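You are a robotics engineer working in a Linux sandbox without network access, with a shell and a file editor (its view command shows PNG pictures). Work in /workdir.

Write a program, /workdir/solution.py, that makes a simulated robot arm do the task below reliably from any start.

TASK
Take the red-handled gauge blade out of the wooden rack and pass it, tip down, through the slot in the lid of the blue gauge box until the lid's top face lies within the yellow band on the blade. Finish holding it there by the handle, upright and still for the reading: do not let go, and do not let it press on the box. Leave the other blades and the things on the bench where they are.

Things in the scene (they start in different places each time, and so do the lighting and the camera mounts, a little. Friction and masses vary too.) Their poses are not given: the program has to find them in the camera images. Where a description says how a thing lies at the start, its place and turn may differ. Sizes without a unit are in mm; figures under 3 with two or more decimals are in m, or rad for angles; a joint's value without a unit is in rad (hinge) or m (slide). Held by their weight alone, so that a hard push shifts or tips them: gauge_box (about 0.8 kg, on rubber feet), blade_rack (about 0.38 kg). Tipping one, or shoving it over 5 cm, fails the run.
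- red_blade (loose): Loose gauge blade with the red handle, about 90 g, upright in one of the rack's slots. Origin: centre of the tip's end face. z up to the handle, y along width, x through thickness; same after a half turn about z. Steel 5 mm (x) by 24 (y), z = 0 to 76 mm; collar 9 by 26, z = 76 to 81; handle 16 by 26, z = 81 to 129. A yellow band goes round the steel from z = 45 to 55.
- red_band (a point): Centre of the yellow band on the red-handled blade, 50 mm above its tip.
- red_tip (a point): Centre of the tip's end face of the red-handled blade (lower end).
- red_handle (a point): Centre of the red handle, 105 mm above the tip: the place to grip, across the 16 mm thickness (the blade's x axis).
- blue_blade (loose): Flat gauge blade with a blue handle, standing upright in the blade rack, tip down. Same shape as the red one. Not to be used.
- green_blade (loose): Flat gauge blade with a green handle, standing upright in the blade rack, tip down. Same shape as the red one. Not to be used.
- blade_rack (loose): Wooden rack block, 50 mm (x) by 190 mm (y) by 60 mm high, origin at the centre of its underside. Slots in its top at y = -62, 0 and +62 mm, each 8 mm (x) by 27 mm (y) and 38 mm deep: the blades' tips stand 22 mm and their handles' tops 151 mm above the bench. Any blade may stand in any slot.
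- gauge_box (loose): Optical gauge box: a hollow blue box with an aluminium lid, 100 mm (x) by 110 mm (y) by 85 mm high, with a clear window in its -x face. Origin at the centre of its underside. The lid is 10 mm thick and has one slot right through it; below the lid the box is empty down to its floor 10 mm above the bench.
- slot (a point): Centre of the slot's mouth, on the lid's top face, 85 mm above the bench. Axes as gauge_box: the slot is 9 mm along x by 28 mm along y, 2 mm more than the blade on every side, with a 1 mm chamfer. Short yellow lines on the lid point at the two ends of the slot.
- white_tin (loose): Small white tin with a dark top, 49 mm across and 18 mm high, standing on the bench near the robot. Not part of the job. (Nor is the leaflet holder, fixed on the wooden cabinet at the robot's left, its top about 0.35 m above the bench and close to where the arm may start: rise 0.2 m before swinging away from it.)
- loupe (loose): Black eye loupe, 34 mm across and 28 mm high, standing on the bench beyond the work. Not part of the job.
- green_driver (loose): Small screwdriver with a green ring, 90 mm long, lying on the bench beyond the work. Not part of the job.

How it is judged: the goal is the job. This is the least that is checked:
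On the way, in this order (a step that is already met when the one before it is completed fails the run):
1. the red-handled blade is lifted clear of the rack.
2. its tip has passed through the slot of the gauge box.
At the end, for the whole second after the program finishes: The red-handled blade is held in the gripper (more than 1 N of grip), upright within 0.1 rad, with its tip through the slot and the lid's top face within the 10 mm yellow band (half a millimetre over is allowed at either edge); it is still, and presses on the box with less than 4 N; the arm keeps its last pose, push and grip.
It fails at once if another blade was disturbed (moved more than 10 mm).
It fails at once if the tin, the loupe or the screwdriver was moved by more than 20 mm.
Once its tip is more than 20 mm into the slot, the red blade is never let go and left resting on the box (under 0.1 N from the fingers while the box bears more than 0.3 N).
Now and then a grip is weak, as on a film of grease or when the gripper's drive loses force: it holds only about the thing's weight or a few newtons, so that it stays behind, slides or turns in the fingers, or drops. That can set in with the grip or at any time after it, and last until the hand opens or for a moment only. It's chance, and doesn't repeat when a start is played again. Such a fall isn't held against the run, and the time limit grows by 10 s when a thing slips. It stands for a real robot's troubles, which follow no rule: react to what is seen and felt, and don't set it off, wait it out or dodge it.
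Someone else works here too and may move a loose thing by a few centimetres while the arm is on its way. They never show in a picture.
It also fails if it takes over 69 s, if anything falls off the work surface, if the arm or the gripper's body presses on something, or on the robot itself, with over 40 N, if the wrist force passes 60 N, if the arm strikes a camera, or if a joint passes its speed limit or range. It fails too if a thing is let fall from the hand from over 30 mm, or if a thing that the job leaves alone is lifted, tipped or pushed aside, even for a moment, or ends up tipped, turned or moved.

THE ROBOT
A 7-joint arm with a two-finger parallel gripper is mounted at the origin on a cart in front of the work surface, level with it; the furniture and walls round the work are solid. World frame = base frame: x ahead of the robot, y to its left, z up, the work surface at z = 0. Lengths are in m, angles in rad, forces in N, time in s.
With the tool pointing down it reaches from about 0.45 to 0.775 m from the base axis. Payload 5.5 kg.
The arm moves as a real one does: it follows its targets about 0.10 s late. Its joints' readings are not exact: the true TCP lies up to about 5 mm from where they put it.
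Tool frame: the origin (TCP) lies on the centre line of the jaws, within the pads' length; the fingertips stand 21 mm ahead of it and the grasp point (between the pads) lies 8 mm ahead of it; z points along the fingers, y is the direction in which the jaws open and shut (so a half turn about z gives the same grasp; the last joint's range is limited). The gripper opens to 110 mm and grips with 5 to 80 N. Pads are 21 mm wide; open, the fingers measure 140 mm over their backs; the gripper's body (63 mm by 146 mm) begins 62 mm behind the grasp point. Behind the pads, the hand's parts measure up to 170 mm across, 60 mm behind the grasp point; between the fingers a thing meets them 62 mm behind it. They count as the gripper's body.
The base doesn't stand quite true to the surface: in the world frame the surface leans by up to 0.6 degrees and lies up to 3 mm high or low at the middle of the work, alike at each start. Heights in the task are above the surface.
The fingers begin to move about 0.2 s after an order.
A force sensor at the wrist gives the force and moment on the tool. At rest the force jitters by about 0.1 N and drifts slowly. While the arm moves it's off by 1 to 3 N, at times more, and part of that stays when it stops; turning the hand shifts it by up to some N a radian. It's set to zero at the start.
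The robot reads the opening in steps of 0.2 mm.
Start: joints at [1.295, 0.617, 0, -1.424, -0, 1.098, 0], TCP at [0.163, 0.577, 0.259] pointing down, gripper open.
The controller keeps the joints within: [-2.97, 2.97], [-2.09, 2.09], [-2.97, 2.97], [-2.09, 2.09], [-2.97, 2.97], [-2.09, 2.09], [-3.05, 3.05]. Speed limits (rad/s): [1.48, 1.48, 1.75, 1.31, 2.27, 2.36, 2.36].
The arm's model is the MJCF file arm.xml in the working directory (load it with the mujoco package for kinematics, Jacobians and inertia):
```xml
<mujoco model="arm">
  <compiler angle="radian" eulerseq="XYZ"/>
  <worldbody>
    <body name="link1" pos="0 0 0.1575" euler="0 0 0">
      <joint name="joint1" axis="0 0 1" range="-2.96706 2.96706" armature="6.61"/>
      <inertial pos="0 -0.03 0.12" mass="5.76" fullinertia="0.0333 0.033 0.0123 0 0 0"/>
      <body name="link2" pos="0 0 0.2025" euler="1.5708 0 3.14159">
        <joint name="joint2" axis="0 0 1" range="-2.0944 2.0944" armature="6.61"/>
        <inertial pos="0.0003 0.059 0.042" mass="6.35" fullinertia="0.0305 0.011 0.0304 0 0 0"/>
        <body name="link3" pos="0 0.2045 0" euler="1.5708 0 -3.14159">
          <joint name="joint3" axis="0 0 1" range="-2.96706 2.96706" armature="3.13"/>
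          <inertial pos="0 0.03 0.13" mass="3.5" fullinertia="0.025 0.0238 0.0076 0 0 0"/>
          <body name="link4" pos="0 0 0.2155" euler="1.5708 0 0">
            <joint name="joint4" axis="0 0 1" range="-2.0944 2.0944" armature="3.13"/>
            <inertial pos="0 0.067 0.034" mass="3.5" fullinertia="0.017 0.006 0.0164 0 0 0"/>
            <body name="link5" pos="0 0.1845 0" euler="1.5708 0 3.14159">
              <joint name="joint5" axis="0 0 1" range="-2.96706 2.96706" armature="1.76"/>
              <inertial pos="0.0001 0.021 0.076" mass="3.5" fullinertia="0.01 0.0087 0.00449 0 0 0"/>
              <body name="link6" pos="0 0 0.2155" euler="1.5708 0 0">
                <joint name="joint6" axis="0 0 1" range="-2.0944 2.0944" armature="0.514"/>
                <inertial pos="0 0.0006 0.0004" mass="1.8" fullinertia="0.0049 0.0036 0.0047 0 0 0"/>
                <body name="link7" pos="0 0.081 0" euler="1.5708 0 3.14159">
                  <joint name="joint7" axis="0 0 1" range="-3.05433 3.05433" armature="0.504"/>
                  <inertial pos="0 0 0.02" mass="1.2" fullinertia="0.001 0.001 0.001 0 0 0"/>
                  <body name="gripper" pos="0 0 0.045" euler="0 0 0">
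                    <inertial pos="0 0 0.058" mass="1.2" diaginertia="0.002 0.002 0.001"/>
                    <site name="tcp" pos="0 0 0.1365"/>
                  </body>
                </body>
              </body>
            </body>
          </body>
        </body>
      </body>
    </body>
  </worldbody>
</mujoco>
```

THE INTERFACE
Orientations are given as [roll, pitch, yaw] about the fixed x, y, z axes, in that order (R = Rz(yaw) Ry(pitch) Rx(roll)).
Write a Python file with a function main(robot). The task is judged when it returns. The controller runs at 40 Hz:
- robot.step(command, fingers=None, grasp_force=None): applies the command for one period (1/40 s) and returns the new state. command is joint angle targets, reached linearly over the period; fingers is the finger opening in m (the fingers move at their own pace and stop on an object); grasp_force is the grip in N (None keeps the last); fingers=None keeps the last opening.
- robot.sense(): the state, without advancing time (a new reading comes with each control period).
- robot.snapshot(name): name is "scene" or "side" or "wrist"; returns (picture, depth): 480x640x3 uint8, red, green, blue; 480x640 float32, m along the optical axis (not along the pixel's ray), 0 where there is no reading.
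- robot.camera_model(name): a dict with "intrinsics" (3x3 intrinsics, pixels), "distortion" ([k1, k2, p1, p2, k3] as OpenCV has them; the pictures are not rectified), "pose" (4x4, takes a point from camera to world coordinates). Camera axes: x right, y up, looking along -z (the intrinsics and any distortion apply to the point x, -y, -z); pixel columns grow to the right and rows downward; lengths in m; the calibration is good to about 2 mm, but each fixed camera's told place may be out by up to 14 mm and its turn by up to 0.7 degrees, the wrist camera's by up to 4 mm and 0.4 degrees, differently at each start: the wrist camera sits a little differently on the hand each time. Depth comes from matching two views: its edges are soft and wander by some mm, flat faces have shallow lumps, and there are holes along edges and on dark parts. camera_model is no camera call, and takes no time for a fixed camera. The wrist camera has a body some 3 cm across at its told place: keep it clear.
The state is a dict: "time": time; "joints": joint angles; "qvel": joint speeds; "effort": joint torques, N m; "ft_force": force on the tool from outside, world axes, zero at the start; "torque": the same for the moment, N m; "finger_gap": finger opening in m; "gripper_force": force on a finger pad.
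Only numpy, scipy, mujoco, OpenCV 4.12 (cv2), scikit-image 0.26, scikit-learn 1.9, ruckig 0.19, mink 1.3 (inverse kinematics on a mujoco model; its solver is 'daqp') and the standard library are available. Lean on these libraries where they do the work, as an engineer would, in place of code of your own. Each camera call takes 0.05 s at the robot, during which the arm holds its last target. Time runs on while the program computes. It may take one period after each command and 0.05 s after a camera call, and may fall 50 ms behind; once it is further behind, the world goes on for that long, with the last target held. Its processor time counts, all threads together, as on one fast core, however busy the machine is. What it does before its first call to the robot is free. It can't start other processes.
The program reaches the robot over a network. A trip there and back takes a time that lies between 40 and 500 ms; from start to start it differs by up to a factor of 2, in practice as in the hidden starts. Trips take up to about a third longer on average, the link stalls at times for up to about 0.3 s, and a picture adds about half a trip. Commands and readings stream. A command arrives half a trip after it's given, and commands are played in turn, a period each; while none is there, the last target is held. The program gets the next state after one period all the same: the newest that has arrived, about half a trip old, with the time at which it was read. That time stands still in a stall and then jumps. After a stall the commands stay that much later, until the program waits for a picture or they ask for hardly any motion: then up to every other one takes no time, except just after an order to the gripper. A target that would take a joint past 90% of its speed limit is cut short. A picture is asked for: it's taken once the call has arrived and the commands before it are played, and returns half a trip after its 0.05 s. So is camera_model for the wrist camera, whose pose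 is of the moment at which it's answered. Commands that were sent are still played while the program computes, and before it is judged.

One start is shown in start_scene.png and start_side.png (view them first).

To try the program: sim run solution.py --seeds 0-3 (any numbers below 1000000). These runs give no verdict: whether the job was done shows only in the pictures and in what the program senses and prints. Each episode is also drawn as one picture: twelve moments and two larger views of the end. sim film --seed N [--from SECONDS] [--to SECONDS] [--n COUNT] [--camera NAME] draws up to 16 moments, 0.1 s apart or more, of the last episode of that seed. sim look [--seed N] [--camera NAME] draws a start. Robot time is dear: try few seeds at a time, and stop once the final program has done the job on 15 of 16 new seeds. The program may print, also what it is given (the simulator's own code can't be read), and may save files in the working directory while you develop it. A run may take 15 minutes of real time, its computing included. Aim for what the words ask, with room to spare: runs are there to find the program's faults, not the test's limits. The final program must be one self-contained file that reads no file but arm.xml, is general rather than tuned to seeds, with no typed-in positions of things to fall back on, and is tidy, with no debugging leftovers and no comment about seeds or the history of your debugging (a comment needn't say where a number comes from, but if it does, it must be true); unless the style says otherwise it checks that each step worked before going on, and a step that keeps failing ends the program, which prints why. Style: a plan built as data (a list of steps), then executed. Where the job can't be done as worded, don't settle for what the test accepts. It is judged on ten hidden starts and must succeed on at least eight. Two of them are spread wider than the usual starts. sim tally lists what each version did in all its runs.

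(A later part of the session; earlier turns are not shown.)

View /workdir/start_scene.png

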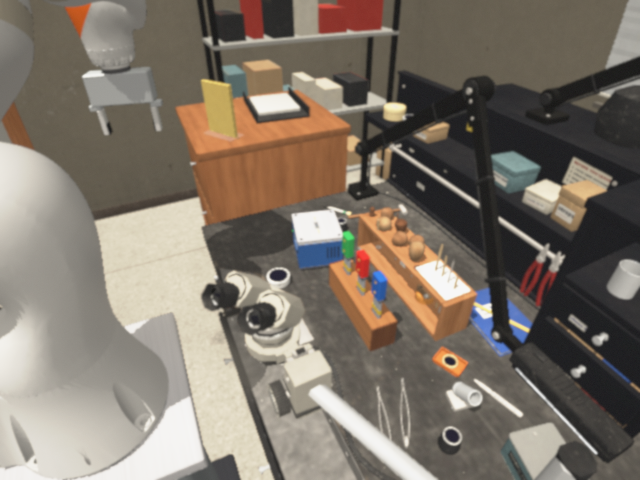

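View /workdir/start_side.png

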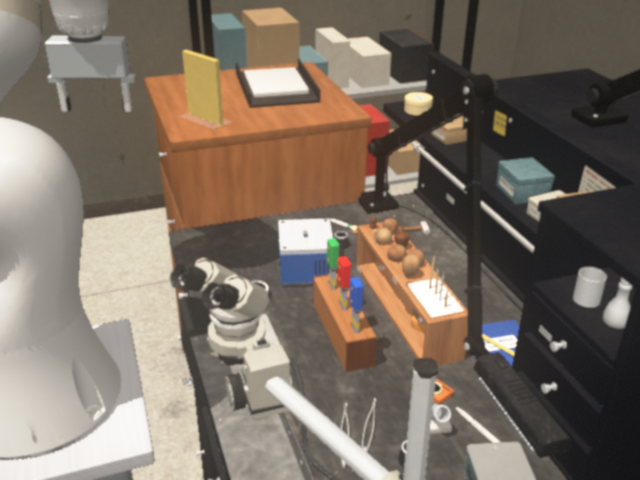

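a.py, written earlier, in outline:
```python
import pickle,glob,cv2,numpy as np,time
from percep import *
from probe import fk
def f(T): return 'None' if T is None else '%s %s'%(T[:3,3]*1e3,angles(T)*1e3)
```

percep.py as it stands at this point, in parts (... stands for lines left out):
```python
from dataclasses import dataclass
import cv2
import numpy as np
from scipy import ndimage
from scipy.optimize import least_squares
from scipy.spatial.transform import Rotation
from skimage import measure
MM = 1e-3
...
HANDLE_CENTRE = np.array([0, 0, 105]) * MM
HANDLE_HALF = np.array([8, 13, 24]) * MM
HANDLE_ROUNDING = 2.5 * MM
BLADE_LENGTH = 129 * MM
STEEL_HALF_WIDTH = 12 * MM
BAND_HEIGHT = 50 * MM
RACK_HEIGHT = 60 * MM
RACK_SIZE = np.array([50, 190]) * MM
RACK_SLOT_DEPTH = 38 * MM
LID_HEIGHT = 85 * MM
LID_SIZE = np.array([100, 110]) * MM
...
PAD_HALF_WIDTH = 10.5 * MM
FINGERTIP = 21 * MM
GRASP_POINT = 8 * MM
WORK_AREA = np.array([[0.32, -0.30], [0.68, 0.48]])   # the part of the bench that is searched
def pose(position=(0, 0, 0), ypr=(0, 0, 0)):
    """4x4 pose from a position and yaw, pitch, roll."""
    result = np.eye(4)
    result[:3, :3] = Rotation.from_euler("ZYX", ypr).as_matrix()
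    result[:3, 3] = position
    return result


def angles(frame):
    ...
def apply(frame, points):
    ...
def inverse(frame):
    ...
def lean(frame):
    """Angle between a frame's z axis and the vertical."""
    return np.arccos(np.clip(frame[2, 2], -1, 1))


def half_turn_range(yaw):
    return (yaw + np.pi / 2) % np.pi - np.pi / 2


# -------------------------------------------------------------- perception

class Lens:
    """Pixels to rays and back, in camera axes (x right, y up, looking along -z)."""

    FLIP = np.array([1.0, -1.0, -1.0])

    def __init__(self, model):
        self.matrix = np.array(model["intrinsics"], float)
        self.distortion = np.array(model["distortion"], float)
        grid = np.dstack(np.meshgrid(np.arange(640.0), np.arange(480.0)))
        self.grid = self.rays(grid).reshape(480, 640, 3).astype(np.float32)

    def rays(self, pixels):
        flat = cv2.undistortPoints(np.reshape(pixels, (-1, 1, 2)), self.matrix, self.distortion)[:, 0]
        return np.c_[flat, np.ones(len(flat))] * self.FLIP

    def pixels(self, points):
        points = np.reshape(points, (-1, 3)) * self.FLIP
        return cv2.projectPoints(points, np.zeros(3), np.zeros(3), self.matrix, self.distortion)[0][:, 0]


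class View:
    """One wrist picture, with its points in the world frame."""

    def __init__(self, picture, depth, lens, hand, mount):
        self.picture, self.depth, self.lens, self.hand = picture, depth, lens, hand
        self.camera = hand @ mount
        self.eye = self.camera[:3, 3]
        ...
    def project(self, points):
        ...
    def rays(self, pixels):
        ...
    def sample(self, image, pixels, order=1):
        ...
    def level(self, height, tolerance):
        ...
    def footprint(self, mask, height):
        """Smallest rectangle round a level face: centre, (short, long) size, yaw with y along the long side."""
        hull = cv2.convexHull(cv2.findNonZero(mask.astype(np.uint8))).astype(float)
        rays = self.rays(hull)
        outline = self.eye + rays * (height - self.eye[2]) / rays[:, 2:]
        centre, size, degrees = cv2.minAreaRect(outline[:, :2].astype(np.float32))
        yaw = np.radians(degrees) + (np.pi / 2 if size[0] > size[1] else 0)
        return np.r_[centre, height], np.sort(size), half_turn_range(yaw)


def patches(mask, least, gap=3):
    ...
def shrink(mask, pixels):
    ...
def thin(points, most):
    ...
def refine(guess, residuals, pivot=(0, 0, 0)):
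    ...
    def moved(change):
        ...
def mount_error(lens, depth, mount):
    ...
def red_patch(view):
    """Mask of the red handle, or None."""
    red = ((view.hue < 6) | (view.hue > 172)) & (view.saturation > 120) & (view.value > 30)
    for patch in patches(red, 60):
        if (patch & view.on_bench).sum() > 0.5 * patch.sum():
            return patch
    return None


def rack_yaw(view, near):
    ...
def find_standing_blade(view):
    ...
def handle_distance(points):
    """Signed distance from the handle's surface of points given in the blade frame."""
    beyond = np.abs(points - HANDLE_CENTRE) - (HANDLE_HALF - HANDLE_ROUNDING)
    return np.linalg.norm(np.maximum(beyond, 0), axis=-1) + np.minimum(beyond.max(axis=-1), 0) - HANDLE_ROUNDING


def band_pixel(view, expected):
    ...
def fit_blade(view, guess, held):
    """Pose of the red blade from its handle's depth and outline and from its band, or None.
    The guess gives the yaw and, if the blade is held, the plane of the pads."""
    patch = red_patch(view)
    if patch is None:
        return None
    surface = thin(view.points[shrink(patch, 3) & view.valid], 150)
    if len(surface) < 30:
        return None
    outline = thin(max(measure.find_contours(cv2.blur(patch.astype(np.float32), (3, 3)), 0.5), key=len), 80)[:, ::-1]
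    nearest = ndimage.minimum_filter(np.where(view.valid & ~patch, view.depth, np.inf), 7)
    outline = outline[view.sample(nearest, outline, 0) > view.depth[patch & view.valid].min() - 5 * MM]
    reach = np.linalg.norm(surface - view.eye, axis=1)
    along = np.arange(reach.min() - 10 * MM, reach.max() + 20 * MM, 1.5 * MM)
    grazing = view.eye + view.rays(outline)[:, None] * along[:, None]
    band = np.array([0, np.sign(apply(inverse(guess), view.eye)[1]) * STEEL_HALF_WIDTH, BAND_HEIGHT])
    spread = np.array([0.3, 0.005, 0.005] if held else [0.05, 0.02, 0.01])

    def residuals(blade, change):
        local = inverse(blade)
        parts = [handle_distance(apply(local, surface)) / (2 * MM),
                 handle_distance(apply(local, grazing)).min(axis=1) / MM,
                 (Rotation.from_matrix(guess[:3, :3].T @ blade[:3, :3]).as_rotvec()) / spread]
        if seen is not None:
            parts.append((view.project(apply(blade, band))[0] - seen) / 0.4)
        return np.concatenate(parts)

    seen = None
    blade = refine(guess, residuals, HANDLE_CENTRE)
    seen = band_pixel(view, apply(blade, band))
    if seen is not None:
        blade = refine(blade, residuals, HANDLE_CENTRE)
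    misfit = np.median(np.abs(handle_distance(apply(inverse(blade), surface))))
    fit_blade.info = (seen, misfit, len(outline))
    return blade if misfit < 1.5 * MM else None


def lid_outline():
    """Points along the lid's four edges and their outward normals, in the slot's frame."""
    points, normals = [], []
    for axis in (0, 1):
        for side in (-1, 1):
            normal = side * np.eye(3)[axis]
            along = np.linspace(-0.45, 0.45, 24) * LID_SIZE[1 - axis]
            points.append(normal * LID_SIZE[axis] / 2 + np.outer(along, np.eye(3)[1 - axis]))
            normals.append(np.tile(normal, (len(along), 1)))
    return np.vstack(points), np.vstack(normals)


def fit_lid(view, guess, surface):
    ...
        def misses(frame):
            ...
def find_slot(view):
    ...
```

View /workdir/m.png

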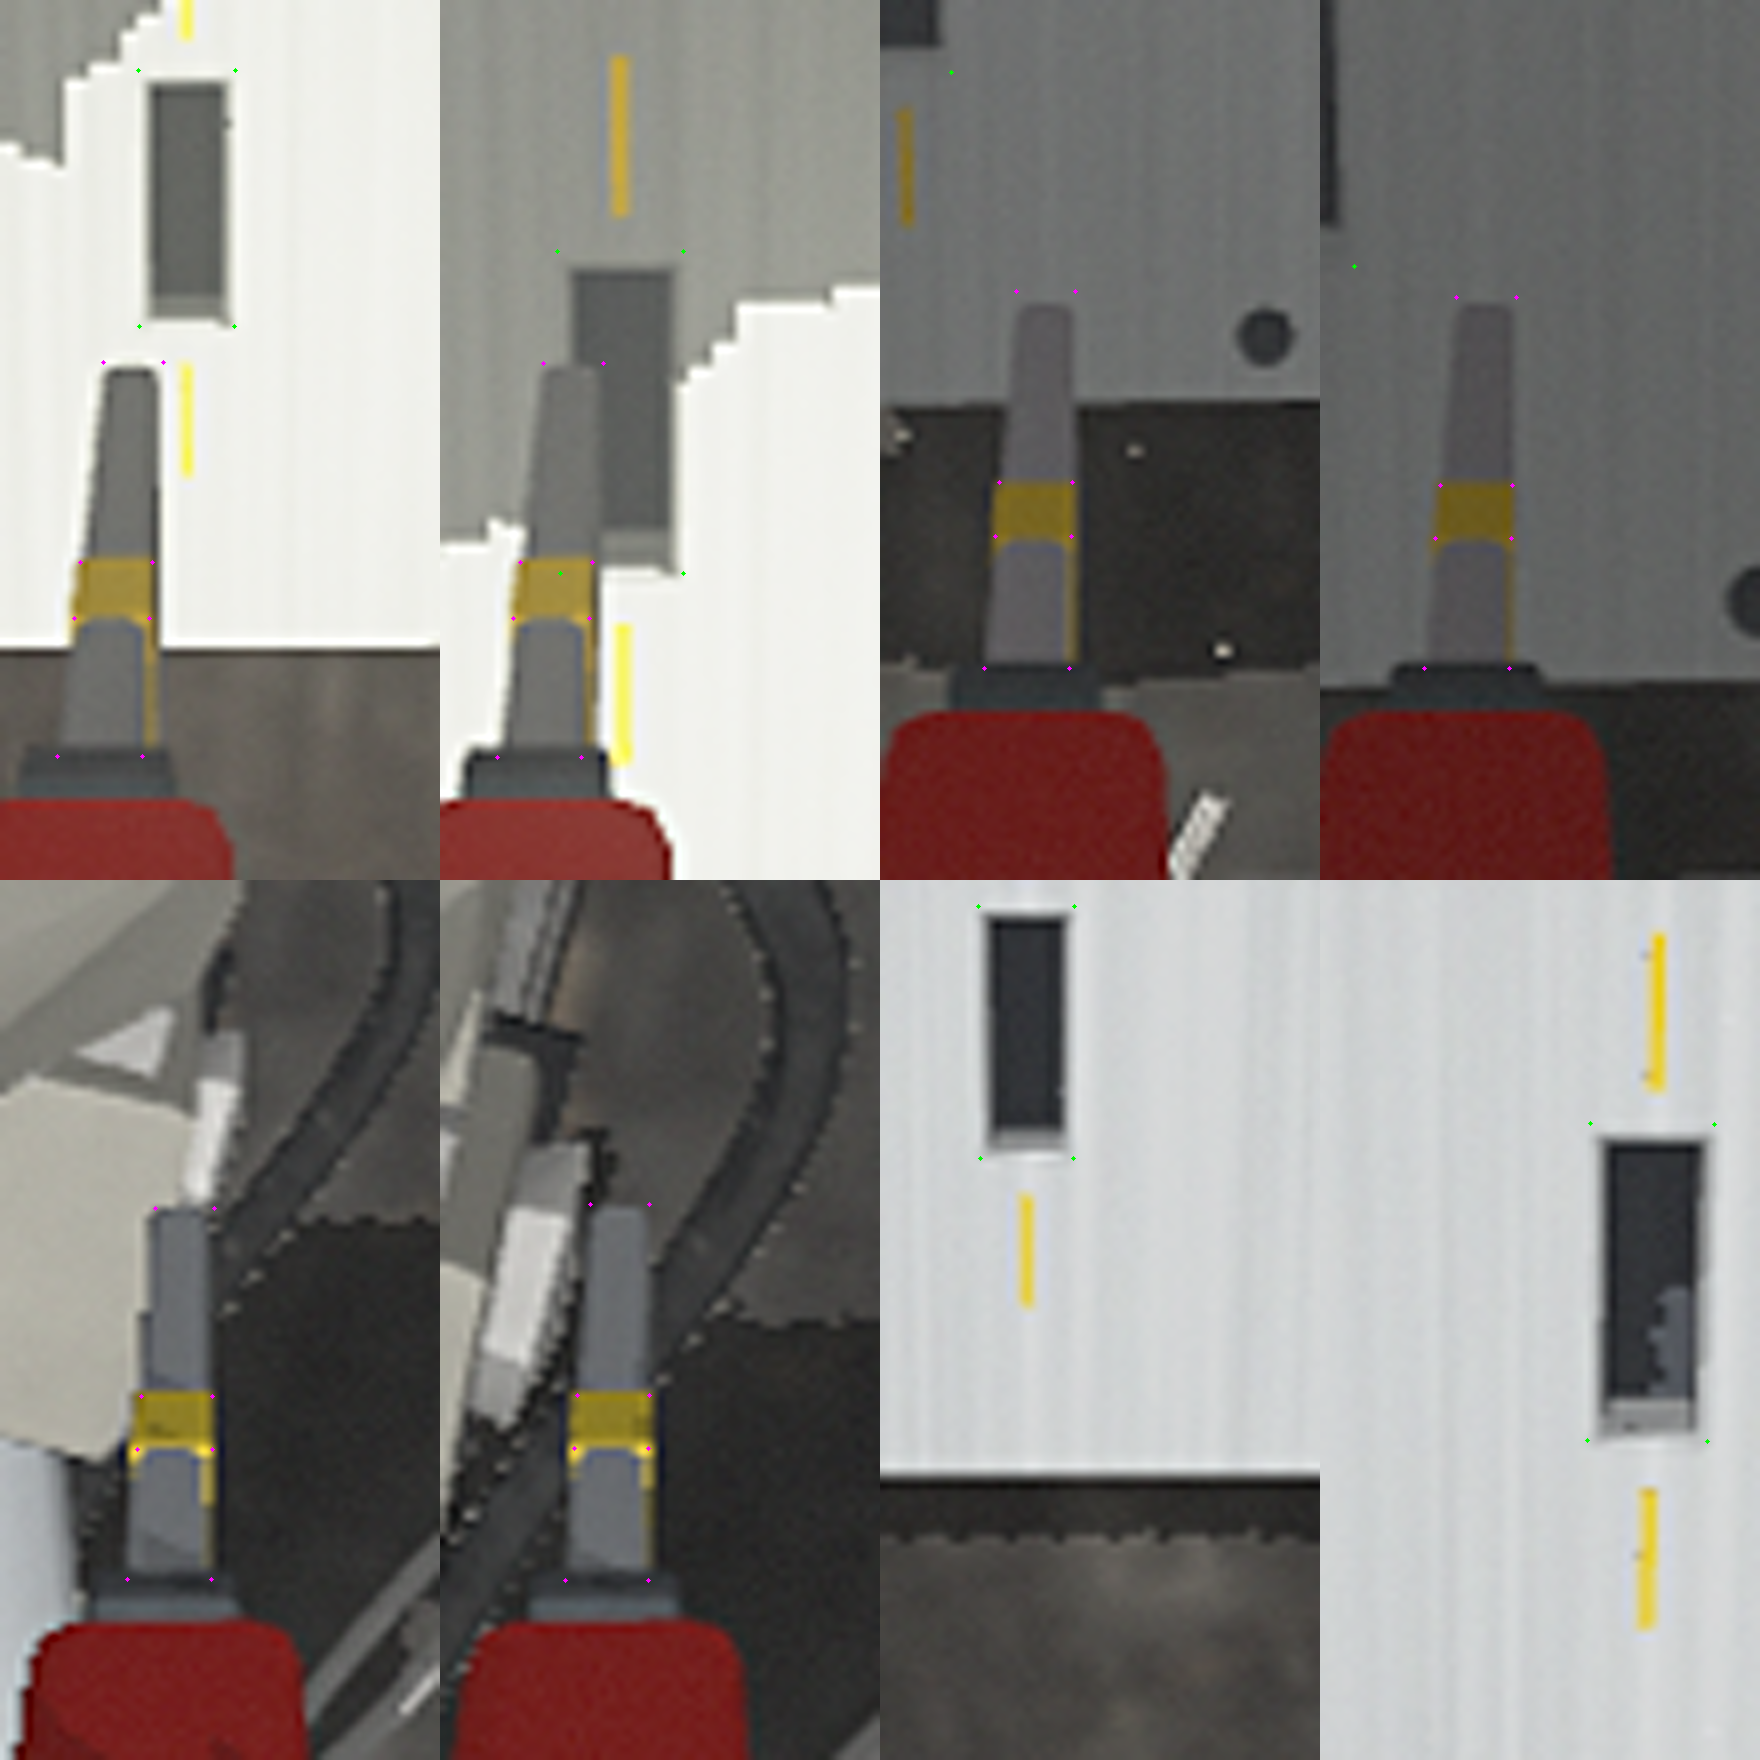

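```bash
cd /workdir; cat > solution.py <<'E'
"""Take the red gauge blade from its rack and hold it in the gauge box's slot, the lid within its band.

The blade and the slot are measured in the same wrist pictures, so the errors of the joint
readings and of the camera's mount cancel. PLAN, at the end of the file, lists the steps.

The "hand" frame used throughout has its origin at the TCP, z up along the fingers, x along the
jaws' travel and y towards the wrist camera: the same axes as those of a blade held upright.
"""
from collections import Counter
from dataclasses import dataclass
from typing import Callable

import cv2
import mink
import mujoco
import numpy as np
import ruckig
from scipy import ndimage
from scipy.optimize import least_squares
from scipy.spatial.transform import Rotation
from skimage import measure

MM = 1e-3
PERIOD = 1 / 40

# The things, in their own frames.
HANDLE_CENTRE = np.array([0, 0, 105]) * MM
HANDLE_HALF = np.array([8, 13, 24]) * MM
HANDLE_ROUNDING = 2.5 * MM
BLADE_LENGTH = 129 * MM
STEEL_HALF_WIDTH = 12 * MM
BAND_HEIGHT = 50 * MM
RACK_HEIGHT = 60 * MM
RACK_SIZE = np.array([50, 190]) * MM
RACK_SLOT_DEPTH = 38 * MM
LID_HEIGHT = 85 * MM
LID_SIZE = np.array([100, 110]) * MM

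# The hand.
TOOL_TO_HAND = np.array([[0, -1, 0, 0], [-1, 0, 0, 0], [0, 0, -1, 0], [0, 0, 0, 1.0]])
PAD_HALF_WIDTH = 10.5 * MM
FINGERTIP = 21 * MM                 # below the TCP
DEPTH_FRINGE = 2 * MM               # what the depth picture loses of a fingertip

# Where to search.
WORK_AREA = np.array([[0.32, -0.30], [0.68, 0.48]])
LOOKOUTS = [(0.47, 0.20, 0.43), (0.47, 0.02, 0.43), (0.47, 0.32, 0.43)]

# How to move and hold.
START_RISE = 0.2
GRIP_HEIGHT = 109 * MM              # of the TCP above the blade's tip
GRIP_FORCE = 20.0
LEAST_GRIP_FORCE = 1.5
OPENING = 70 * MM
CARRY_HEIGHT = 170 * MM             # of the tip, which then clears the other handles
HOVER = 5 * MM                      # of the tip above a slot
ENTRY = 4 * MM                      # how far the tip goes into a slot before the force is checked at rest
TRIAL_LIFT = 20 * MM
SLIP = 1.5 * MM                     # a smaller shift in the fingers is within the measuring error
FAST, CARRY, SLOW, CREEP = 0.3, 0.2, 0.05, 0.02
CONTACT_FORCE = 5.0
RESTING_FORCE = 2.0


class StepFailed(Exception):
    """A step did not work; the plan says where to take up again."""


class GripFailed(StepFailed):
    """The blade is in the fingers, but has to be gripped afresh."""


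class BladeLost(StepFailed):
    """The blade is no longer in the fingers."""


# ---------------------------------------------------------------- geometry

def pose(position=(0, 0, 0), ypr=(0, 0, 0)):
    """4x4 pose from a position and yaw, pitch, roll."""
    frame = np.eye(4)
    frame[:3, :3] = Rotation.from_euler("ZYX", ypr).as_matrix()
    frame[:3, 3] = position
    return frame


def angles(frame):
    return Rotation.from_matrix(frame[:3, :3]).as_euler("ZYX")


def apply(frame, points):
    return np.asarray(points) @ frame[:3, :3].T + frame[:3, 3]


def inverse(frame):
    return np.linalg.inv(frame)


def raised(frame, height):
    return pose((0, 0, height)) @ frame


def distance(first, second):
    return np.linalg.norm(first[:3, 3] - second[:3, 3])


def lean(frame):
    """Angle between a frame's z axis and the vertical."""
    return np.arccos(np.clip(frame[2, 2], -1, 1))


def upright(position, yaw):
    """Upright pose with the yaw, out of the two a half turn apart, that suits the last joint's range."""
    highest = min(np.pi / 2, np.arctan2(position[1], position[0]) + np.radians(70))
    return pose(position, (highest - (highest - yaw) % np.pi, 0, 0))


# -------------------------------------------------------------- perception

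class Lens:
    """Pixels to rays and back, in camera axes (x right, y up, looking along -z)."""

    FLIP = np.array([1.0, -1.0, -1.0])

    def __init__(self, model):
        self.matrix = np.array(model["intrinsics"], float)
        self.distortion = np.array(model["distortion"], float)
        grid = np.dstack(np.meshgrid(np.arange(640.0), np.arange(480.0)))
        self.grid = self.rays(grid).reshape(480, 640, 3).astype(np.float32)

    def rays(self, pixels):
        flat = cv2.undistortPoints(np.reshape(pixels, (-1, 1, 2)), self.matrix, self.distortion)[:, 0]
        return np.c_[flat, np.ones(len(flat))] * self.FLIP

    def pixels(self, points):
        points = np.reshape(points, (-1, 3)) * self.FLIP
        return cv2.projectPoints(points, np.zeros(3), np.zeros(3), self.matrix, self.distortion)[0][:, 0]


class View:
    """One wrist picture, with its points in the world frame."""

    def __init__(self, picture, depth, lens, hand, mount):
        self.picture, self.depth, self.lens, self.hand = picture, depth, lens, hand
        self.camera = hand @ mount
        self.eye = self.camera[:3, 3]
        self.points = cv2.transform(lens.grid * depth[..., None], self.camera[:3])
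        self.valid = depth > 0
        self.hue, self.saturation, self.value = cv2.split(cv2.cvtColor(picture, cv2.COLOR_RGB2HSV))
        x, y = self.points[..., 0], self.points[..., 1]
        (x0, y0), (x1, y1) = WORK_AREA
        self.over_bench = self.valid & (x > x0) & (x < x1) & (y > y0) & (y < y1)

    def project(self, points):
        return self.lens.pixels(apply(inverse(self.camera), points))

    def rays(self, pixels):
        rays = self.lens.rays(pixels) @ self.camera[:3, :3].T
        return rays / np.linalg.norm(rays, axis=1, keepdims=True)

    def level(self, height, tolerance):
        return self.over_bench & (np.abs(self.points[..., 2] - height) < tolerance)

    def footprint(self, mask, height):
        """Smallest rectangle round a level face: centre, (short, long) size, yaw with y along the long side."""
        rays = self.rays(cv2.convexHull(cv2.findNonZero(mask.astype(np.uint8))).astype(float))
        outline = self.eye + rays * (height - self.eye[2]) / rays[:, 2:]
        centre, size, degrees = cv2.minAreaRect(outline[:, :2].astype(np.float32))
        return np.r_[centre, height], np.sort(size), np.radians(degrees + (90 if size[0] > size[1] else 0))


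def sample(image, pixels, order=1):
    return ndimage.map_coordinates(image, [pixels[..., 1], pixels[..., 0]], order=order, mode="nearest")


def patches(mask, least):
    """The largest connected parts of a mask, bridging small holes."""
    closed = cv2.morphologyEx(mask.astype(np.uint8), cv2.MORPH_CLOSE, np.ones((3, 3), np.uint8))
    _, labels, stats, _ = cv2.connectedComponentsWithStats(closed)
    areas = stats[1:, cv2.CC_STAT_AREA]
    return [(labels == k + 1) & mask for k in np.argsort(-areas)[:6] if areas[k] >= least]


def shrink(mask, pixels):
    return cv2.erode(mask.astype(np.uint8), np.ones((2 * pixels + 1,) * 2, np.uint8)) > 0


def thin(points, about):
    return points[::max(1, len(points) // about)].astype(float)


def refine(guess, residuals, pivot=(0, 0, 0)):
    """Robust pose fit; `residuals(pose)` is in units of the expected error."""
    def moved(change):
        step = np.eye(4)
        step[:3, :3] = Rotation.from_rotvec(change[3:] * 0.02).as_matrix()
        step[:3, 3] = change[:3] * MM + pivot - step[:3, :3] @ pivot
        return guess @ step

    fit = least_squares(lambda change: residuals(moved(change)), np.zeros(6),
                        loss="soft_l1", max_nfev=25, xtol=1e-3, ftol=1e-4)
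    return moved(fit.x)


def mount_error(view):
    """How far the wide-open fingers appear from their known place in the hand frame, or None."""
    near = shrink(view.valid & (view.depth < 0.19), 1)
    x, y, z = apply(inverse(view.hand), view.points[near]).T
    fingers = (np.abs(np.abs(x) - 60 * MM) < 20 * MM) & (np.abs(y) < 20 * MM) & (np.abs(z) < 30 * MM)
    if fingers.sum() < 1000:
        return None
    centre_line = np.percentile(y[fingers], 85) - PAD_HALF_WIDTH
    pads = fingers & (np.abs(y - centre_line) < 4 * MM) & (z < -2 * MM)
    left, right = x[pads & (x < 0)], x[pads & (x > 0)]
    if min(len(left), len(right)) < 30:
        return None
    middle = (np.median(left) + np.median(right)) / 2
    fronts = fingers & (np.abs(np.abs(x - middle) - 64 * MM) < 3 * MM)
    front = np.median(y[fronts])
    end = np.percentile(z[fronts & (np.abs(y - front) < 1.5 * MM)], 0.5) - DEPTH_FRINGE
    return np.array([middle, front - PAD_HALF_WIDTH, end + FINGERTIP])


def red_patch(view):
    """Mask of the red handle, or None."""
    red = ((view.hue < 6) | (view.hue > 172)) & (view.saturation > 120) & (view.value > 30)
    for patch in patches(red, 60):
        if (shrink(patch, 1) & view.over_bench).sum() > max(20, 0.3 * patch.sum()):
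            return patch
    return None


def rack_yaw(view, mouth):
    """Yaw of the rack, if its top face lies round the point `mouth`; else None."""
    wood = (view.hue >= 6) & (view.hue < 32) & (view.saturation > 60)
    close = np.hypot(view.points[..., 0] - mouth[0], view.points[..., 1] - mouth[1]) < RACK_SIZE[1]
    for patch in patches(wood & close & view.level(mouth[2], 5 * MM), 300):
        centre, size, yaw = view.footprint(patch, np.median(view.points[patch][:, 2]))
        across = apply(inverse(pose(centre, (yaw, 0, 0))), mouth)[0]
        if abs(size[0] - RACK_SIZE[0]) < 12 * MM and size[1] > 1.6 * size[0] and abs(across) < 15 * MM:
            return yaw
    return None


def find_standing_blade(view, slot):
    """Rough pose of the red blade standing in the rack, or in the box's slot if it fell there; else None."""
    patch = red_patch(view)
    if patch is None:
        return None
    points = view.points[shrink(patch, 1) & view.over_bench]
    top = np.percentile(points[:, 2], 90)
    tip = np.median(points[points[:, 2] > top - 3 * MM], axis=0) - [0, 0, BLADE_LENGTH]
    if not -5 * MM < tip[2] < RACK_HEIGHT - 20 * MM:
        return None
    if slot is not None and np.linalg.norm(tip[:2] - slot[:2, 3]) < 20 * MM:
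        yaw = angles(slot)[0]
    else:
        yaw = rack_yaw(view, tip + [0, 0, RACK_SLOT_DEPTH])
    return None if yaw is None else upright(tip, yaw)


def handle_distance(points):
    """Signed distance from the handle's surface of points given in the blade frame."""
    beyond = np.abs(points - HANDLE_CENTRE) - (HANDLE_HALF - HANDLE_ROUNDING)
    return np.linalg.norm(np.maximum(beyond, 0), axis=-1) + np.minimum(beyond.max(axis=-1), 0) - HANDLE_ROUNDING


def band_pixel(view, expected):
    """Pixel at the centre of the yellow band's edge face, if all of that shows near the point `expected`."""
    yellow = (view.hue > 18) & (view.hue < 35) & (view.saturation > 110) & (view.value > 35)
    core = cv2.morphologyEx(yellow.astype(np.uint8), cv2.MORPH_OPEN, np.ones((3, 5), np.uint8))
    _, _, stats, centres = cv2.connectedComponentsWithStats(core)
    centre, low, high = view.project(expected + np.outer([0, -5, 5], [0, 0, MM]))
    for height, found in zip(stats[1:, cv2.CC_STAT_HEIGHT], centres[1:]):
        if abs(height - abs(high[1] - low[1])) < 2 and np.linalg.norm(found - centre) < 10:
            return found
    return None


def fit_blade(view, guess, turn_spread):
    """Pose of the red blade from its handle's depth and outline and from its band, or None.
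    `turn_spread` is how far it may be turned from the guess about each of its axes."""
    patch = red_patch(view)
    if patch is None:
        return None
    surface = thin(view.points[shrink(patch, 3) & view.valid], 150)
    if len(surface) < 30:
        return None

    # Rays through the outline graze the handle, except where something nearer hides it.
    contours = measure.find_contours(cv2.blur(patch.astype(np.float32), (3, 3)), 0.5)
    outline = thin(max(contours, key=len), 80)[:, ::-1]
    beside = ndimage.minimum_filter(np.where(view.valid & ~patch, view.depth, np.inf), 7)
    outline = outline[sample(beside, outline, 0) > view.depth[patch & view.valid].min() - 5 * MM]
    reach = np.linalg.norm(surface - view.eye, axis=1)
    along = np.arange(reach.min() - 10 * MM, reach.max() + 20 * MM, 1.5 * MM)
    grazing = view.eye + view.rays(outline)[:, None] * along[:, None]

    def handle_residuals(blade):
        local = inverse(blade)
        return np.r_[handle_distance(apply(local, surface)) / (2 * MM),
                     handle_distance(apply(local, grazing)).min(axis=1) / MM,
                     Rotation.from_matrix(guess[:3, :3].T @ blade[:3, :3]).as_rotvec() / turn_spread]

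    top = np.percentile(apply(inverse(guess), surface)[:, 2], 90)
    blade = refine(guess @ pose((0, 0, top - BLADE_LENGTH)), handle_residuals, HANDLE_CENTRE)
    band = np.array([0, np.copysign(STEEL_HALF_WIDTH, apply(inverse(blade), view.eye)[1]), BAND_HEIGHT])
    seen = band_pixel(view, apply(blade, band))
    if seen is not None:
        blade = refine(blade, lambda b: np.r_[handle_residuals(b), (view.project(apply(b, band))[0] - seen) / 0.4],
                       HANDLE_CENTRE)
    misfit = np.median(np.abs(handle_distance(apply(inverse(blade), surface))))
    return blade if misfit < 1.5 * MM else None


def lid_outline():
    """Points along the lid's four edges and their outward normals, in the slot's frame."""
    points, normals = [], []
    for axis in (0, 1):
        along = np.linspace(-0.45, 0.45, 24) * LID_SIZE[1 - axis]
        for normal in (-np.eye(3)[axis], np.eye(3)[axis]):
            points.append(normal * LID_SIZE[axis] / 2 + np.outer(along, np.eye(3)[1 - axis]))
            normals.append(np.tile(normal, (len(along), 1)))
    return np.vstack(points), np.vstack(normals)


def fit_lid(view, lid, surface):
    """Fit the lid's rectangle to the picture's edges and to depth points on its face.
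    Returns the pose and the share of each side that matches."""
    outline, outward = lid_outline()
    brightness = cv2.GaussianBlur(view.picture[..., 0].astype(np.float32), (0, 0), 0.6)
    for reach in (6, 2.5):
        pixels = view.project(apply(lid, outline))
        tangents = view.project(apply(lid, outline + np.cross([0, 0, MM], outward))) - pixels
        normals = np.c_[-tangents[:, 1], tangents[:, 0]] / np.linalg.norm(tangents, axis=1, keepdims=True)
        offsets = np.arange(-reach, reach + 0.01, 0.25)
        scan, half_step = pixels[:, None] + offsets[:, None] * normals[:, None], 0.7 * normals[:, None]
        fall = sample(brightness, scan - half_step) - sample(brightness, scan + half_step)
        edges = pixels + offsets[fall.argmax(axis=1), None] * normals
        hidden = sample(np.where(view.valid, view.depth, np.inf), pixels, 0) < \
            -apply(inverse(view.camera) @ lid, outline)[:, 2] - 15 * MM
        clear = (fall.max(axis=1) > 10) & ~hidden

        def misses(frame):
            return ((view.project(apply(frame, outline)) - edges) * normals).sum(axis=1)

        lid = refine(lid, lambda frame: np.r_[misses(frame)[clear] / 0.3,
                                              apply(inverse(frame), surface)[:, 2] / (4 * MM),
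                                              np.repeat(frame[:2, 2], 4) / 0.008])
    return lid, (clear & (np.abs(misses(lid)) < 0.8)).reshape(4, -1).mean(axis=1)


def find_slot(view):
    """Upright pose of the slot's mouth, which is the centre of the lid's top face, or None."""
    for patch in patches((view.saturation < 70) & view.level(LID_HEIGHT, 12 * MM), 1500):
        height = np.median(view.points[patch][:, 2])
        for face in patches(patch & view.level(height, 4 * MM), 1500)[:1]:
            centre, size, yaw = view.footprint(face, height)
            if np.abs(size - LID_SIZE).max() > 12 * MM:
                continue
            surface = thin(view.points[face], 150)
            fits = [fit_lid(view, upright(centre, yaw + turn), surface) for turn in (0, np.pi / 2)]
            lid, matched = max(fits, key=lambda fit: fit[1].sum())
            if np.sort(matched)[1] > 0.4 and lean(lid) < 0.06:
                return upright(lid[:3, 3], angles(lid)[0])
    return None


# ------------------------------------------------------------------ motion

class Arm:
    """Straight-line moves of the hand, the fingers, and the wrist camera."""

    def __init__(self, robot):
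        model = mujoco.MjModel.from_xml_path("arm.xml")
        self.configuration = mink.Configuration(model)
        self.reach_task = mink.FrameTask("tcp", "site", position_cost=1.0, orientation_cost=0.5)
        self.elbow_task = mink.PostureTask(model, cost=np.array([0, 0, 0.02, 0, 0, 0, 0]) + 1e-5)
        self.elbow_task.set_target(np.zeros(7))
        self.limits = [mink.ConfigurationLimit(model, min_distance_from_limits=0.01)]

        self.robot = robot
        camera = robot.camera_model("wrist")
        self.state = robot.sense()
        self.joints = np.array(self.state["joints"])
        self.target = self.hand_at(self.joints)
        self.lens = Lens(camera)
        self.mount = inverse(self.target) @ camera["pose"]

    def hand_at(self, joints):
        self.configuration.update(np.asarray(joints))
        return self.configuration.get_transform_frame_to_world("tcp", "site").as_matrix() @ TOOL_TO_HAND

    def solve(self, hand):
        self.configuration.update(self.joints)
        self.reach_task.set_target(mink.SE3.from_matrix(hand @ inverse(TOOL_TO_HAND)))
        for _ in range(3):
            change = mink.solve_ik(self.configuration, [self.reach_task, self.elbow_task], 1.0, "daqp",
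                                   damping=1e-8, limits=self.limits)
            self.configuration.integrate_inplace(change, 1.0)
        joints = self.configuration.q.copy()
        if distance(self.hand_at(joints), hand) > MM:
            raise StepFailed("the place is out of reach")
        return joints

    def move(self, goal, speed, watch=None):
        """Move the hand to `goal`; `watch()` is called in each period and may stop the move by raising."""
        start = np.r_[self.target[:3, 3], angles(self.target)]
        change = np.r_[goal[:3, 3], angles(goal)] - start
        length = max(np.linalg.norm(change[:3]), 0.2 * np.linalg.norm(change[3:]), 1e-6)
        request, profile = ruckig.InputParameter(1), ruckig.Trajectory(1)
        request.target_position, request.max_velocity = [length], [speed]
        request.max_acceleration, request.max_jerk = [0.3 + 2 * speed], [5.0]
        ruckig.Ruckig(1).calculate(request, profile)
        for time in np.arange(PERIOD, profile.duration + PERIOD, PERIOD):
            point = start + change * profile.at_time(min(time, profile.duration))[0][0] / length
            hand = pose(point[:3], point[3:])
            self.joints, self.target = self.solve(hand), hand
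            self.state = self.robot.step(self.joints)
            if watch:
                watch()

    def rise_to(self, height, speed, watch=None):
        self.move(raised(self.target, max(0.0, height - self.target[2, 3])), speed, watch)

    def hold(self, periods=1, **gripper):
        for _ in range(periods):
            self.state = self.robot.step(self.joints, **gripper)

    def hold_until(self, done, seconds, watch=None):
        for _ in range(round(seconds / PERIOD)):
            if done():
                return True
            self.hold()
            if watch:
                watch()
        return False

    def at_rest(self):
        return np.abs(self.state["joints"] - self.joints).max() < 5e-4 and np.abs(self.state["qvel"]).max() < 0.01

    def settle(self, watch=None):
        """Wait until the readings, which come late, show the arm at its target."""
        self.hold_until(self.at_rest, 1.5, watch)

    def force(self):
        """The wrist force, averaged over a few periods."""
        readings = []
        for _ in range(4):
            self.hold()
            readings.append(self.state["ft_force"])
        return np.mean(readings, axis=0)

    def open(self):
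        self.hold(fingers=OPENING)
        if not self.hold_until(lambda: abs(self.state["finger_gap"] - OPENING) < 3 * MM, 2.5):
            raise StepFailed("the fingers did not open")

    def look(self):
        """A wrist picture, taken with the arm at rest."""
        self.hold(9)
        picture, depth = self.robot.snapshot("wrist")
        self.state = self.robot.sense()
        if not self.at_rest():
            self.settle()
            picture, depth = self.robot.snapshot("wrist")
            self.state = self.robot.sense()
        return View(picture, depth, self.lens, self.hand_at(self.state["joints"]), self.mount)


# ------------------------------------------------------------------- steps

class Job:
    """The steps, and what they have found out so far."""

    def __init__(self, robot):
        self.arm = Arm(robot)
        self.slot = None            # the slot's mouth in the world
        self.standing = None        # the blade in the world, where it stands or stood
        self.held = None            # the blade in the hand frame
        self.free_force = None      # the wrist force with the blade hanging free over the slot

    def check_held(self):
        if self.arm.state["finger_gap"] < HANDLE_HALF[0]:
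            raise BladeLost("the blade has left the fingers")

    def check_firm(self):
        self.check_held()
        if self.arm.state["gripper_force"] < GRIP_FORCE / 2:
            raise GripFailed(f"the grip is weak ({self.arm.state['gripper_force']:.1f} N)")

    def guard(self, holding=True):
        """A watch for a move: stops it when the wrist force departs from what it is now."""
        before = np.array(self.arm.state["ft_force"])

        def watch():
            if holding:
                self.check_held()
            push = np.linalg.norm(self.arm.state["ft_force"] - before)
            if push > CONTACT_FORCE:
                raise StepFailed(f"unexpected contact ({push:.0f} N)")
        return watch

    def measure_held(self, view):
        """Update the blade's pose in the hand; returns how far its tip has shifted."""
        self.check_held()
        blade = fit_blade(view, view.hand @ self.held, turn_spread=(0.3, 0.005, 0.005))
        if blade is None:
            raise StepFailed("the blade in the fingers cannot be made out")
        before, self.held = self.held, inverse(view.hand) @ blade
        return distance(before, self.held)

    def measure_both(self):
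        """Measure the held blade and the slot in one picture; returns whether the blade has slipped."""
        view = self.arm.look()
        slipped = self.measure_held(view) > SLIP
        if lean(self.held) > 0.3 or self.arm.state["gripper_force"] < LEAST_GRIP_FORCE:
            raise GripFailed("the blade is held too badly to go on")
        slot = find_slot(view)
        if slot is None:
            raise StepFailed("the lid cannot be made out")
        self.slot = slot
        return slipped

    def hand_for(self, blade):
        """The hand pose that puts the held blade at the pose `blade`."""
        return blade @ inverse(self.held)

    def tip_height(self):
        return (self.arm.target @ self.held)[2, 3]

    def raise_tip(self, height, speed):
        self.arm.move(raised(self.arm.target, max(0.0, height - self.tip_height())), speed, self.check_held)

    def lower_into(self, mouth, depth):
        """Pass the tip through a slot's mouth, making sure that it has gone in freely before going deep."""
        watch = self.guard()
        self.arm.move(self.hand_for(raised(mouth, -ENTRY)), CREEP, watch)
        self.arm.settle(watch)
        self.arm.move(self.hand_for(raised(mouth, -depth)), SLOW, watch)

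    def leave_start(self):
        self.arm.move(raised(self.arm.target, START_RISE), FAST)

    def calibrate(self):
        self.arm.hold(fingers=110 * MM)
        self.arm.move(pose(LOOKOUTS[0]), FAST)
        error = mount_error(self.arm.look())
        if error is None or np.abs(error).max() > 10 * MM:
            raise StepFailed("the wrist camera does not see the fingers where they should be")
        self.arm.mount[:3, 3] -= error

    def survey(self):
        arm = self.arm
        arm.hold(fingers=OPENING)
        arm.rise_to(CARRY_HEIGHT + GRIP_HEIGHT, CARRY)
        self.standing = None
        for lookout in LOOKOUTS:
            arm.move(pose(lookout), FAST)
            view = arm.look()
            slot = find_slot(view)
            self.slot = self.slot if slot is None else slot
            if self.standing is None:
                self.standing = find_standing_blade(view, self.slot)
            if self.standing is not None and self.slot is not None:
                return
        raise StepFailed("the gauge box is not to be seen" if self.slot is None
                         else "the red blade is not to be seen standing upright")

    def hand_round_handle(self):
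        """Upright hand pose for gripping, the jaws centred over the part of the blade that is in its slot."""
        blade = self.standing
        across = np.array([np.cos(angles(blade)[0]), np.sin(angles(blade)[0]), 0])
        grip, root = apply(blade, [[0, 0, GRIP_HEIGHT], [0, 0, RACK_SLOT_DEPTH]])
        return upright(grip + across * (across @ (root - grip)), angles(blade)[0])

    def measure_standing(self):
        view = self.arm.look()
        guess = find_standing_blade(view, self.slot)
        blade = None if guess is None else fit_blade(view, guess, turn_spread=(0.05, 0.02, 0.01))
        if blade is None:
            raise StepFailed("the red blade cannot be made out from close by")
        self.standing = blade

    def approach(self):
        """Stop with the fingertips just over the handle, and follow it if it has been moved."""
        over = BLADE_LENGTH - GRIP_HEIGHT + FINGERTIP + 15 * MM
        if self.arm.target[2, 3] > self.hand_round_handle()[2, 3] + over + 50 * MM:
            self.arm.move(raised(self.hand_round_handle(), over + 50 * MM), FAST)
        for _ in range(3):
            self.arm.move(raised(self.hand_round_handle(), over), CARRY)
            self.measure_standing()
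            if distance(self.arm.target, raised(self.hand_round_handle(), over)) < 8 * MM:
                self.arm.move(raised(self.hand_round_handle(), over), SLOW)
                return
        raise StepFailed("the red blade does not keep its place")

    def straddle(self):
        self.arm.move(self.hand_round_handle(), SLOW, self.guard(holding=False))
        self.measure_standing()
        if distance(self.arm.target, self.hand_round_handle()) > 8 * MM:
            raise StepFailed("the handle is not between the fingers")
        self.arm.move(self.hand_round_handle(), SLOW)

    def grip(self):
        arm = self.arm
        arm.hold(fingers=0.0, grasp_force=GRIP_FORCE)
        arm.hold_until(lambda: arm.state["finger_gap"] < 2 * HANDLE_HALF[0] + 2 * MM, 3.0)
        self.held = pose((inverse(arm.target) @ self.standing)[:3, 3] * [0, 1, 1])
        view = arm.look()
        self.measure_held(view)
        if abs(arm.state["finger_gap"] - 2 * HANDLE_HALF[0]) > 2 * MM:
            raise GripFailed("the fingers have not closed flat on the handle")
        self.standing = view.hand @ self.held
        self.check_firm()

    def try_grip(self):
        """Lift a little, while a blade that slips can only settle back into its slot."""
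        self.arm.move(raised(self.arm.target, TRIAL_LIFT), SLOW, self.guard())
        if self.measure_held(self.arm.look()) > SLIP:
            raise GripFailed("the blade slides in the fingers")
        self.check_firm()

    def carry(self):
        self.raise_tip(CARRY_HEIGHT, CARRY)
        self.arm.move(self.hand_for(raised(self.slot, CARRY_HEIGHT - self.slot[2, 3])), CARRY, self.check_held)
        self.measure_both()

    def align(self):
        """Hover over the slot until a picture shows the tip there, with neither blade nor box moving."""
        self.raise_tip(self.slot[2, 3] + HOVER, SLOW)
        for _ in range(4):
            self.arm.move(self.hand_for(raised(self.slot, HOVER)), CARRY / 2, self.guard())
            slipped = self.measure_both()
            goal = self.hand_for(raised(self.slot, HOVER))
            if not slipped and distance(self.arm.target, goal) < 2.5 * MM:
                self.arm.move(goal, SLOW)
                self.free_force = self.arm.force()
                return
        raise GripFailed("the tip does not keep its place over the slot")

    def insert(self):
        self.lower_into(self.slot, BAND_HEIGHT)

    def confirm(self):
        """See that the lid is mid-band and feel that the blade hangs free; trim the pose until both hold."""
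        for _ in range(4):
            slipped = self.measure_both()
            blade = self.arm.target @ self.held
            wanted = raised(self.slot, -BAND_HEIGHT)
            offset = apply(inverse(self.slot), apply(blade, [0, 0, BAND_HEIGHT]))
            push = self.arm.force() - self.free_force
            self.check_held()
            if slipped or abs(offset[2]) > 2 * MM or lean(blade) > 0.04:
                self.arm.move(self.hand_for(wanted), SLOW, self.guard())
            elif np.linalg.norm(push) > RESTING_FORCE:
                self.arm.move(pose(0.6 * MM * push / np.linalg.norm(push)) @ self.arm.target, CREEP)
            else:
                print(f"Holding: band centre {offset[2] / MM:+.1f} mm from the lid, "
                      f"{np.linalg.norm(offset[:2]) / MM:.1f} mm off the slot's centre, lean {lean(blade):.3f} rad, "
                      f"contact {np.linalg.norm(push):.1f} N, grip {self.arm.state['gripper_force']:.1f} N.")
                return
        raise GripFailed("the blade does not come to rest at its band")

    def put_back(self):
        """Stand the blade where it was taken from and let go, so that it can be gripped afresh."""
        arm, seat = self.arm, self.standing
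        if np.linalg.norm((arm.target @ self.held - seat)[:2, 3]) > 10 * MM:
            mouth = pose(seat[:3, 3] + [0, 0, RACK_SLOT_DEPTH], (angles(seat)[0], 0, 0))
            self.raise_tip(CARRY_HEIGHT, CARRY / 2)
            arm.move(self.hand_for(raised(mouth, CARRY_HEIGHT - mouth[2, 3])), CARRY, self.check_held)
            self.measure_held(arm.look())
            arm.move(self.hand_for(raised(mouth, 2 * HOVER)), CARRY / 2, self.guard())
            self.measure_held(arm.look())
            arm.move(self.hand_for(raised(mouth, HOVER)), SLOW)
            self.lower_into(mouth, RACK_SLOT_DEPTH - 2 * MM)
        else:
            arm.move(raised(arm.target, min(0.0, seat[2, 3] + MM - self.tip_height())), SLOW, self.guard())
        arm.open()

    def let_go(self):
        self.arm.open()


# -------------------------------------------------------------------- plan

@dataclass(frozen=True)
class Step:
    name: str
    action: Callable[[Job], None]
    on_failure: str                 # the step to take up again from
    tries: int = 3


PLAN = [
    Step("leave the start", Job.leave_start, on_failure="leave the start", tries=1),
    Step("calibrate", Job.calibrate, on_failure="calibrate"),
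    Step("survey", Job.survey, on_failure="survey", tries=2),
    Step("approach", Job.approach, on_failure="survey"),
    Step("straddle", Job.straddle, on_failure="survey"),
    Step("grip", Job.grip, on_failure="grip", tries=4),
    Step("try the grip", Job.try_grip, on_failure="try the grip", tries=4),
    Step("carry", Job.carry, on_failure="carry"),
    Step("align", Job.align, on_failure="carry"),
    Step("insert", Job.insert, on_failure="align"),
    Step("confirm", Job.confirm, on_failure="confirm"),
]

# Trouble with the grip, in whichever step, is met by these steps, and then by the plan from the one named.
RECOVERIES = {
    GripFailed: ([Step("put back", Job.put_back, on_failure="put back", tries=2)], "straddle"),
    BladeLost: ([Step("let go", Job.let_go, on_failure="let go", tries=2)], "survey"),
}


def plan_from(name):
    return PLAN[[step.name for step in PLAN].index(name):]


def execute(job):
    queue, failures = list(PLAN), Counter()
    while queue:
        step = queue[0]
        try:
            step.action(job)
            queue.pop(0)
        except StepFailed as failure:
            failures[step.name] += 1
            print(f"{job.arm.state['time']:.1f} s, {step.name}: {failure}.")
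            if failures[step.name] >= step.tries:
                print(f"Giving up: '{step.name}' keeps failing.")
                return
            if type(failure) in RECOVERIES:
                steps, resume = RECOVERIES[type(failure)]
                queue = steps + plan_from(resume)
            elif step.on_failure != step.name:
                queue = plan_from(step.on_failure)


def main(robot):
    execute(Job(robot))
E
cat > dev.py <<'E'
import pickle,time,numpy as np
S={'__name__':'solution'}
import sys,types
mod=types.ModuleType('solution');sys.modules['solution']=mod;S=mod.__dict__
exec(compile(open('solution.py').read(),'solution.py','exec'),S)
class Rec:
    def __init__(s,r): s.r=r;s.log=[];s.shots=[];s.stage='';s.fault=None
    def step(s,q,**k):
        if s.fault: k=s.fault(s,k)
        st=s.r.step(q,**k);s.log.append((s.stage,st));return st
    def sense(s): return s.r.sense()
    def camera_model(s,n): s.cam=s.r.camera_model(n);return s.cam
    def snapshot(s,n):
        im=s.r.snapshot(n);s.shots.append((s.stage,*im,s.r.sense()));return im
def main(robot,fault=None,hook=None):
    R=Rec(robot);R.fault=fault;job=S['Job'](R);marks=[]
    def wrap(st):
        a=st.action
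        def f(j):
            R.stage=st.name;marks.append('%s %.1f'%(st.name,robot.sense()['time']))
            if hook: hook(R,j,st.name)
            a(j)
        object.__setattr__(st,'action',f)
    for st in S['PLAN']+[x for v in S['RECOVERIES'].values() for x in v[0]]: wrap(st)
    try: S['execute'](job)
    finally:
        fn='data/run_%d.pkl'%time.time_ns();print(' | '.join(marks),fn)
        if job.held is not None: print('held',(job.held[:3,3]*1e3).round(1),S['angles'](job.held).round(3),'slot',job.slot[:3,3].round(3),round(S['angles'](job.slot)[0],2))
        F=[st['ft_force']-job.free_force for n,st in R.log if n=='insert']
        if F: print('insert max F',np.abs(F).max(0).round(1))
        pickle.dump(dict(cam=R.cam,mount=job.arm.mount,shots=R.shots,log=R.log),open(fn,'wb'))
E
sim run dev.py --seeds 0-3
```

```text
seed 0: ran (20.33 s, 0.49 s of it while the program computed)
  peaks (forces smoothed over 0.04 s; joint_speed as a share of its limit): {'wrist_N': 2.61, 'joint_speed': 0.46}
  printed:
    Holding: band centre +0.3 mm from the lid, 1.3 mm off the slot's centre, lean 0.003 rad, contact 0.5 N, grip 20.0 N.
    leave the start 0.0 | calibrate 1.2 | survey 3.8 | approach 4.3 | straddle 7.1 | grip 9.1 | try the grip 10.0 | carry 11.1 | align 14.6 | insert 16.5 | confirm 18.4 data/run_1799224329278024147.pkl
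    held [-7.00e-01  1.00e-01 -1.09e+02] [0.    0.007 0.001] slot [0.47  0.335 0.087] 0.1
    insert max F [0.9 0.7 0.7]
seed 1: ran (19.36 s, 0.45 s of it while the program computed)
  peaks (forces smoothed over 0.04 s; joint_speed as a share of its limit): {'wrist_N': 2.56, 'joint_speed': 0.47}
  printed:
    Holding: band centre +0.3 mm from the lid, 1.1 mm off the slot's centre, lean 0.004 rad, contact 0.2 N, grip 20.0 N.
    leave the start 0.0 | calibrate 1.2 | survey 3.8 | approach 4.2 | straddle 7.0 | grip 8.9 | try the grip 9.7 | carry 10.7 | align 13.7 | insert 15.5 | confirm 17.4 data/run_1799224328908573456.pkl
    held [-1.000e-01 -1.000e-01 -1.091e+02] [ 0.001  0.003 -0.001] slot [0.418 0.251 0.087] 0.08
    insert max F [0.5 0.5 0.8]
seed 2: ran (22.77 s, 0.47 s of it while the program computed)
  peaks (forces smoothed over 0.04 s; joint_speed as a share of its limit): {'wrist_N': 2.97, 'joint_speed': 0.42}; upsets: ['gauge_box was moved 19 mm at 17.2 s']
  printed:
    Holding: band centre +0.2 mm from the lid, 1.2 mm off the slot's centre, lean 0.007 rad, contact 0.1 N, grip 20.0 N.
    leave the start 0.0 | calibrate 1.2 | survey 3.7 | approach 5.6 | straddle 8.7 | grip 10.7 | try the grip 11.4 | carry 12.4 | align 16.2 | insert 18.9 | confirm 20.9 data/run_1799224331743708641.pkl
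    held [   0.2   -0.3 -108.9] [ 0.001 -0.    -0.002] slot [ 0.481 -0.039  0.084] -0.28
    insert max F [0.6 0.7 0.9]
seed 3: ran (20.52 s, 0.52 s of it while the program computed)
  peaks (forces smoothed over 0.04 s; joint_speed as a share of its limit): {'wrist_N': 3.99, 'joint_speed': 0.42}; upsets: ['gauge_box was moved 25 mm at 13.5 s']
  printed:
    Holding: band centre +0.1 mm from the lid, 1.3 mm off the slot's centre, lean 0.005 rad, contact 0.2 N, grip 20.0 N.
    leave the start 0.0 | calibrate 1.2 | survey 3.7 | approach 4.2 | straddle 7.0 | grip 8.9 | try the grip 9.7 | carry 10.8 | align 14.8 | insert 16.8 | confirm 18.6 data/run_1799224329202507034.pkl
    held [  -0.4    0.6 -109. ] [0.001 0.004 0.005] slot [ 0.456 -0.024  0.084] -0.08
    insert max F [0.8 0.7 1.1]
seed 0 drawn, picture: /workdir/pics/film_15_0.png
seed 1 drawn, picture: /workdir/pics/film_15_1.png
seed 2 drawn, picture: /workdir/pics/film_15_2.png
seed 3 drawn, picture: /workdir/pics/film_15_3.png
4 run
```

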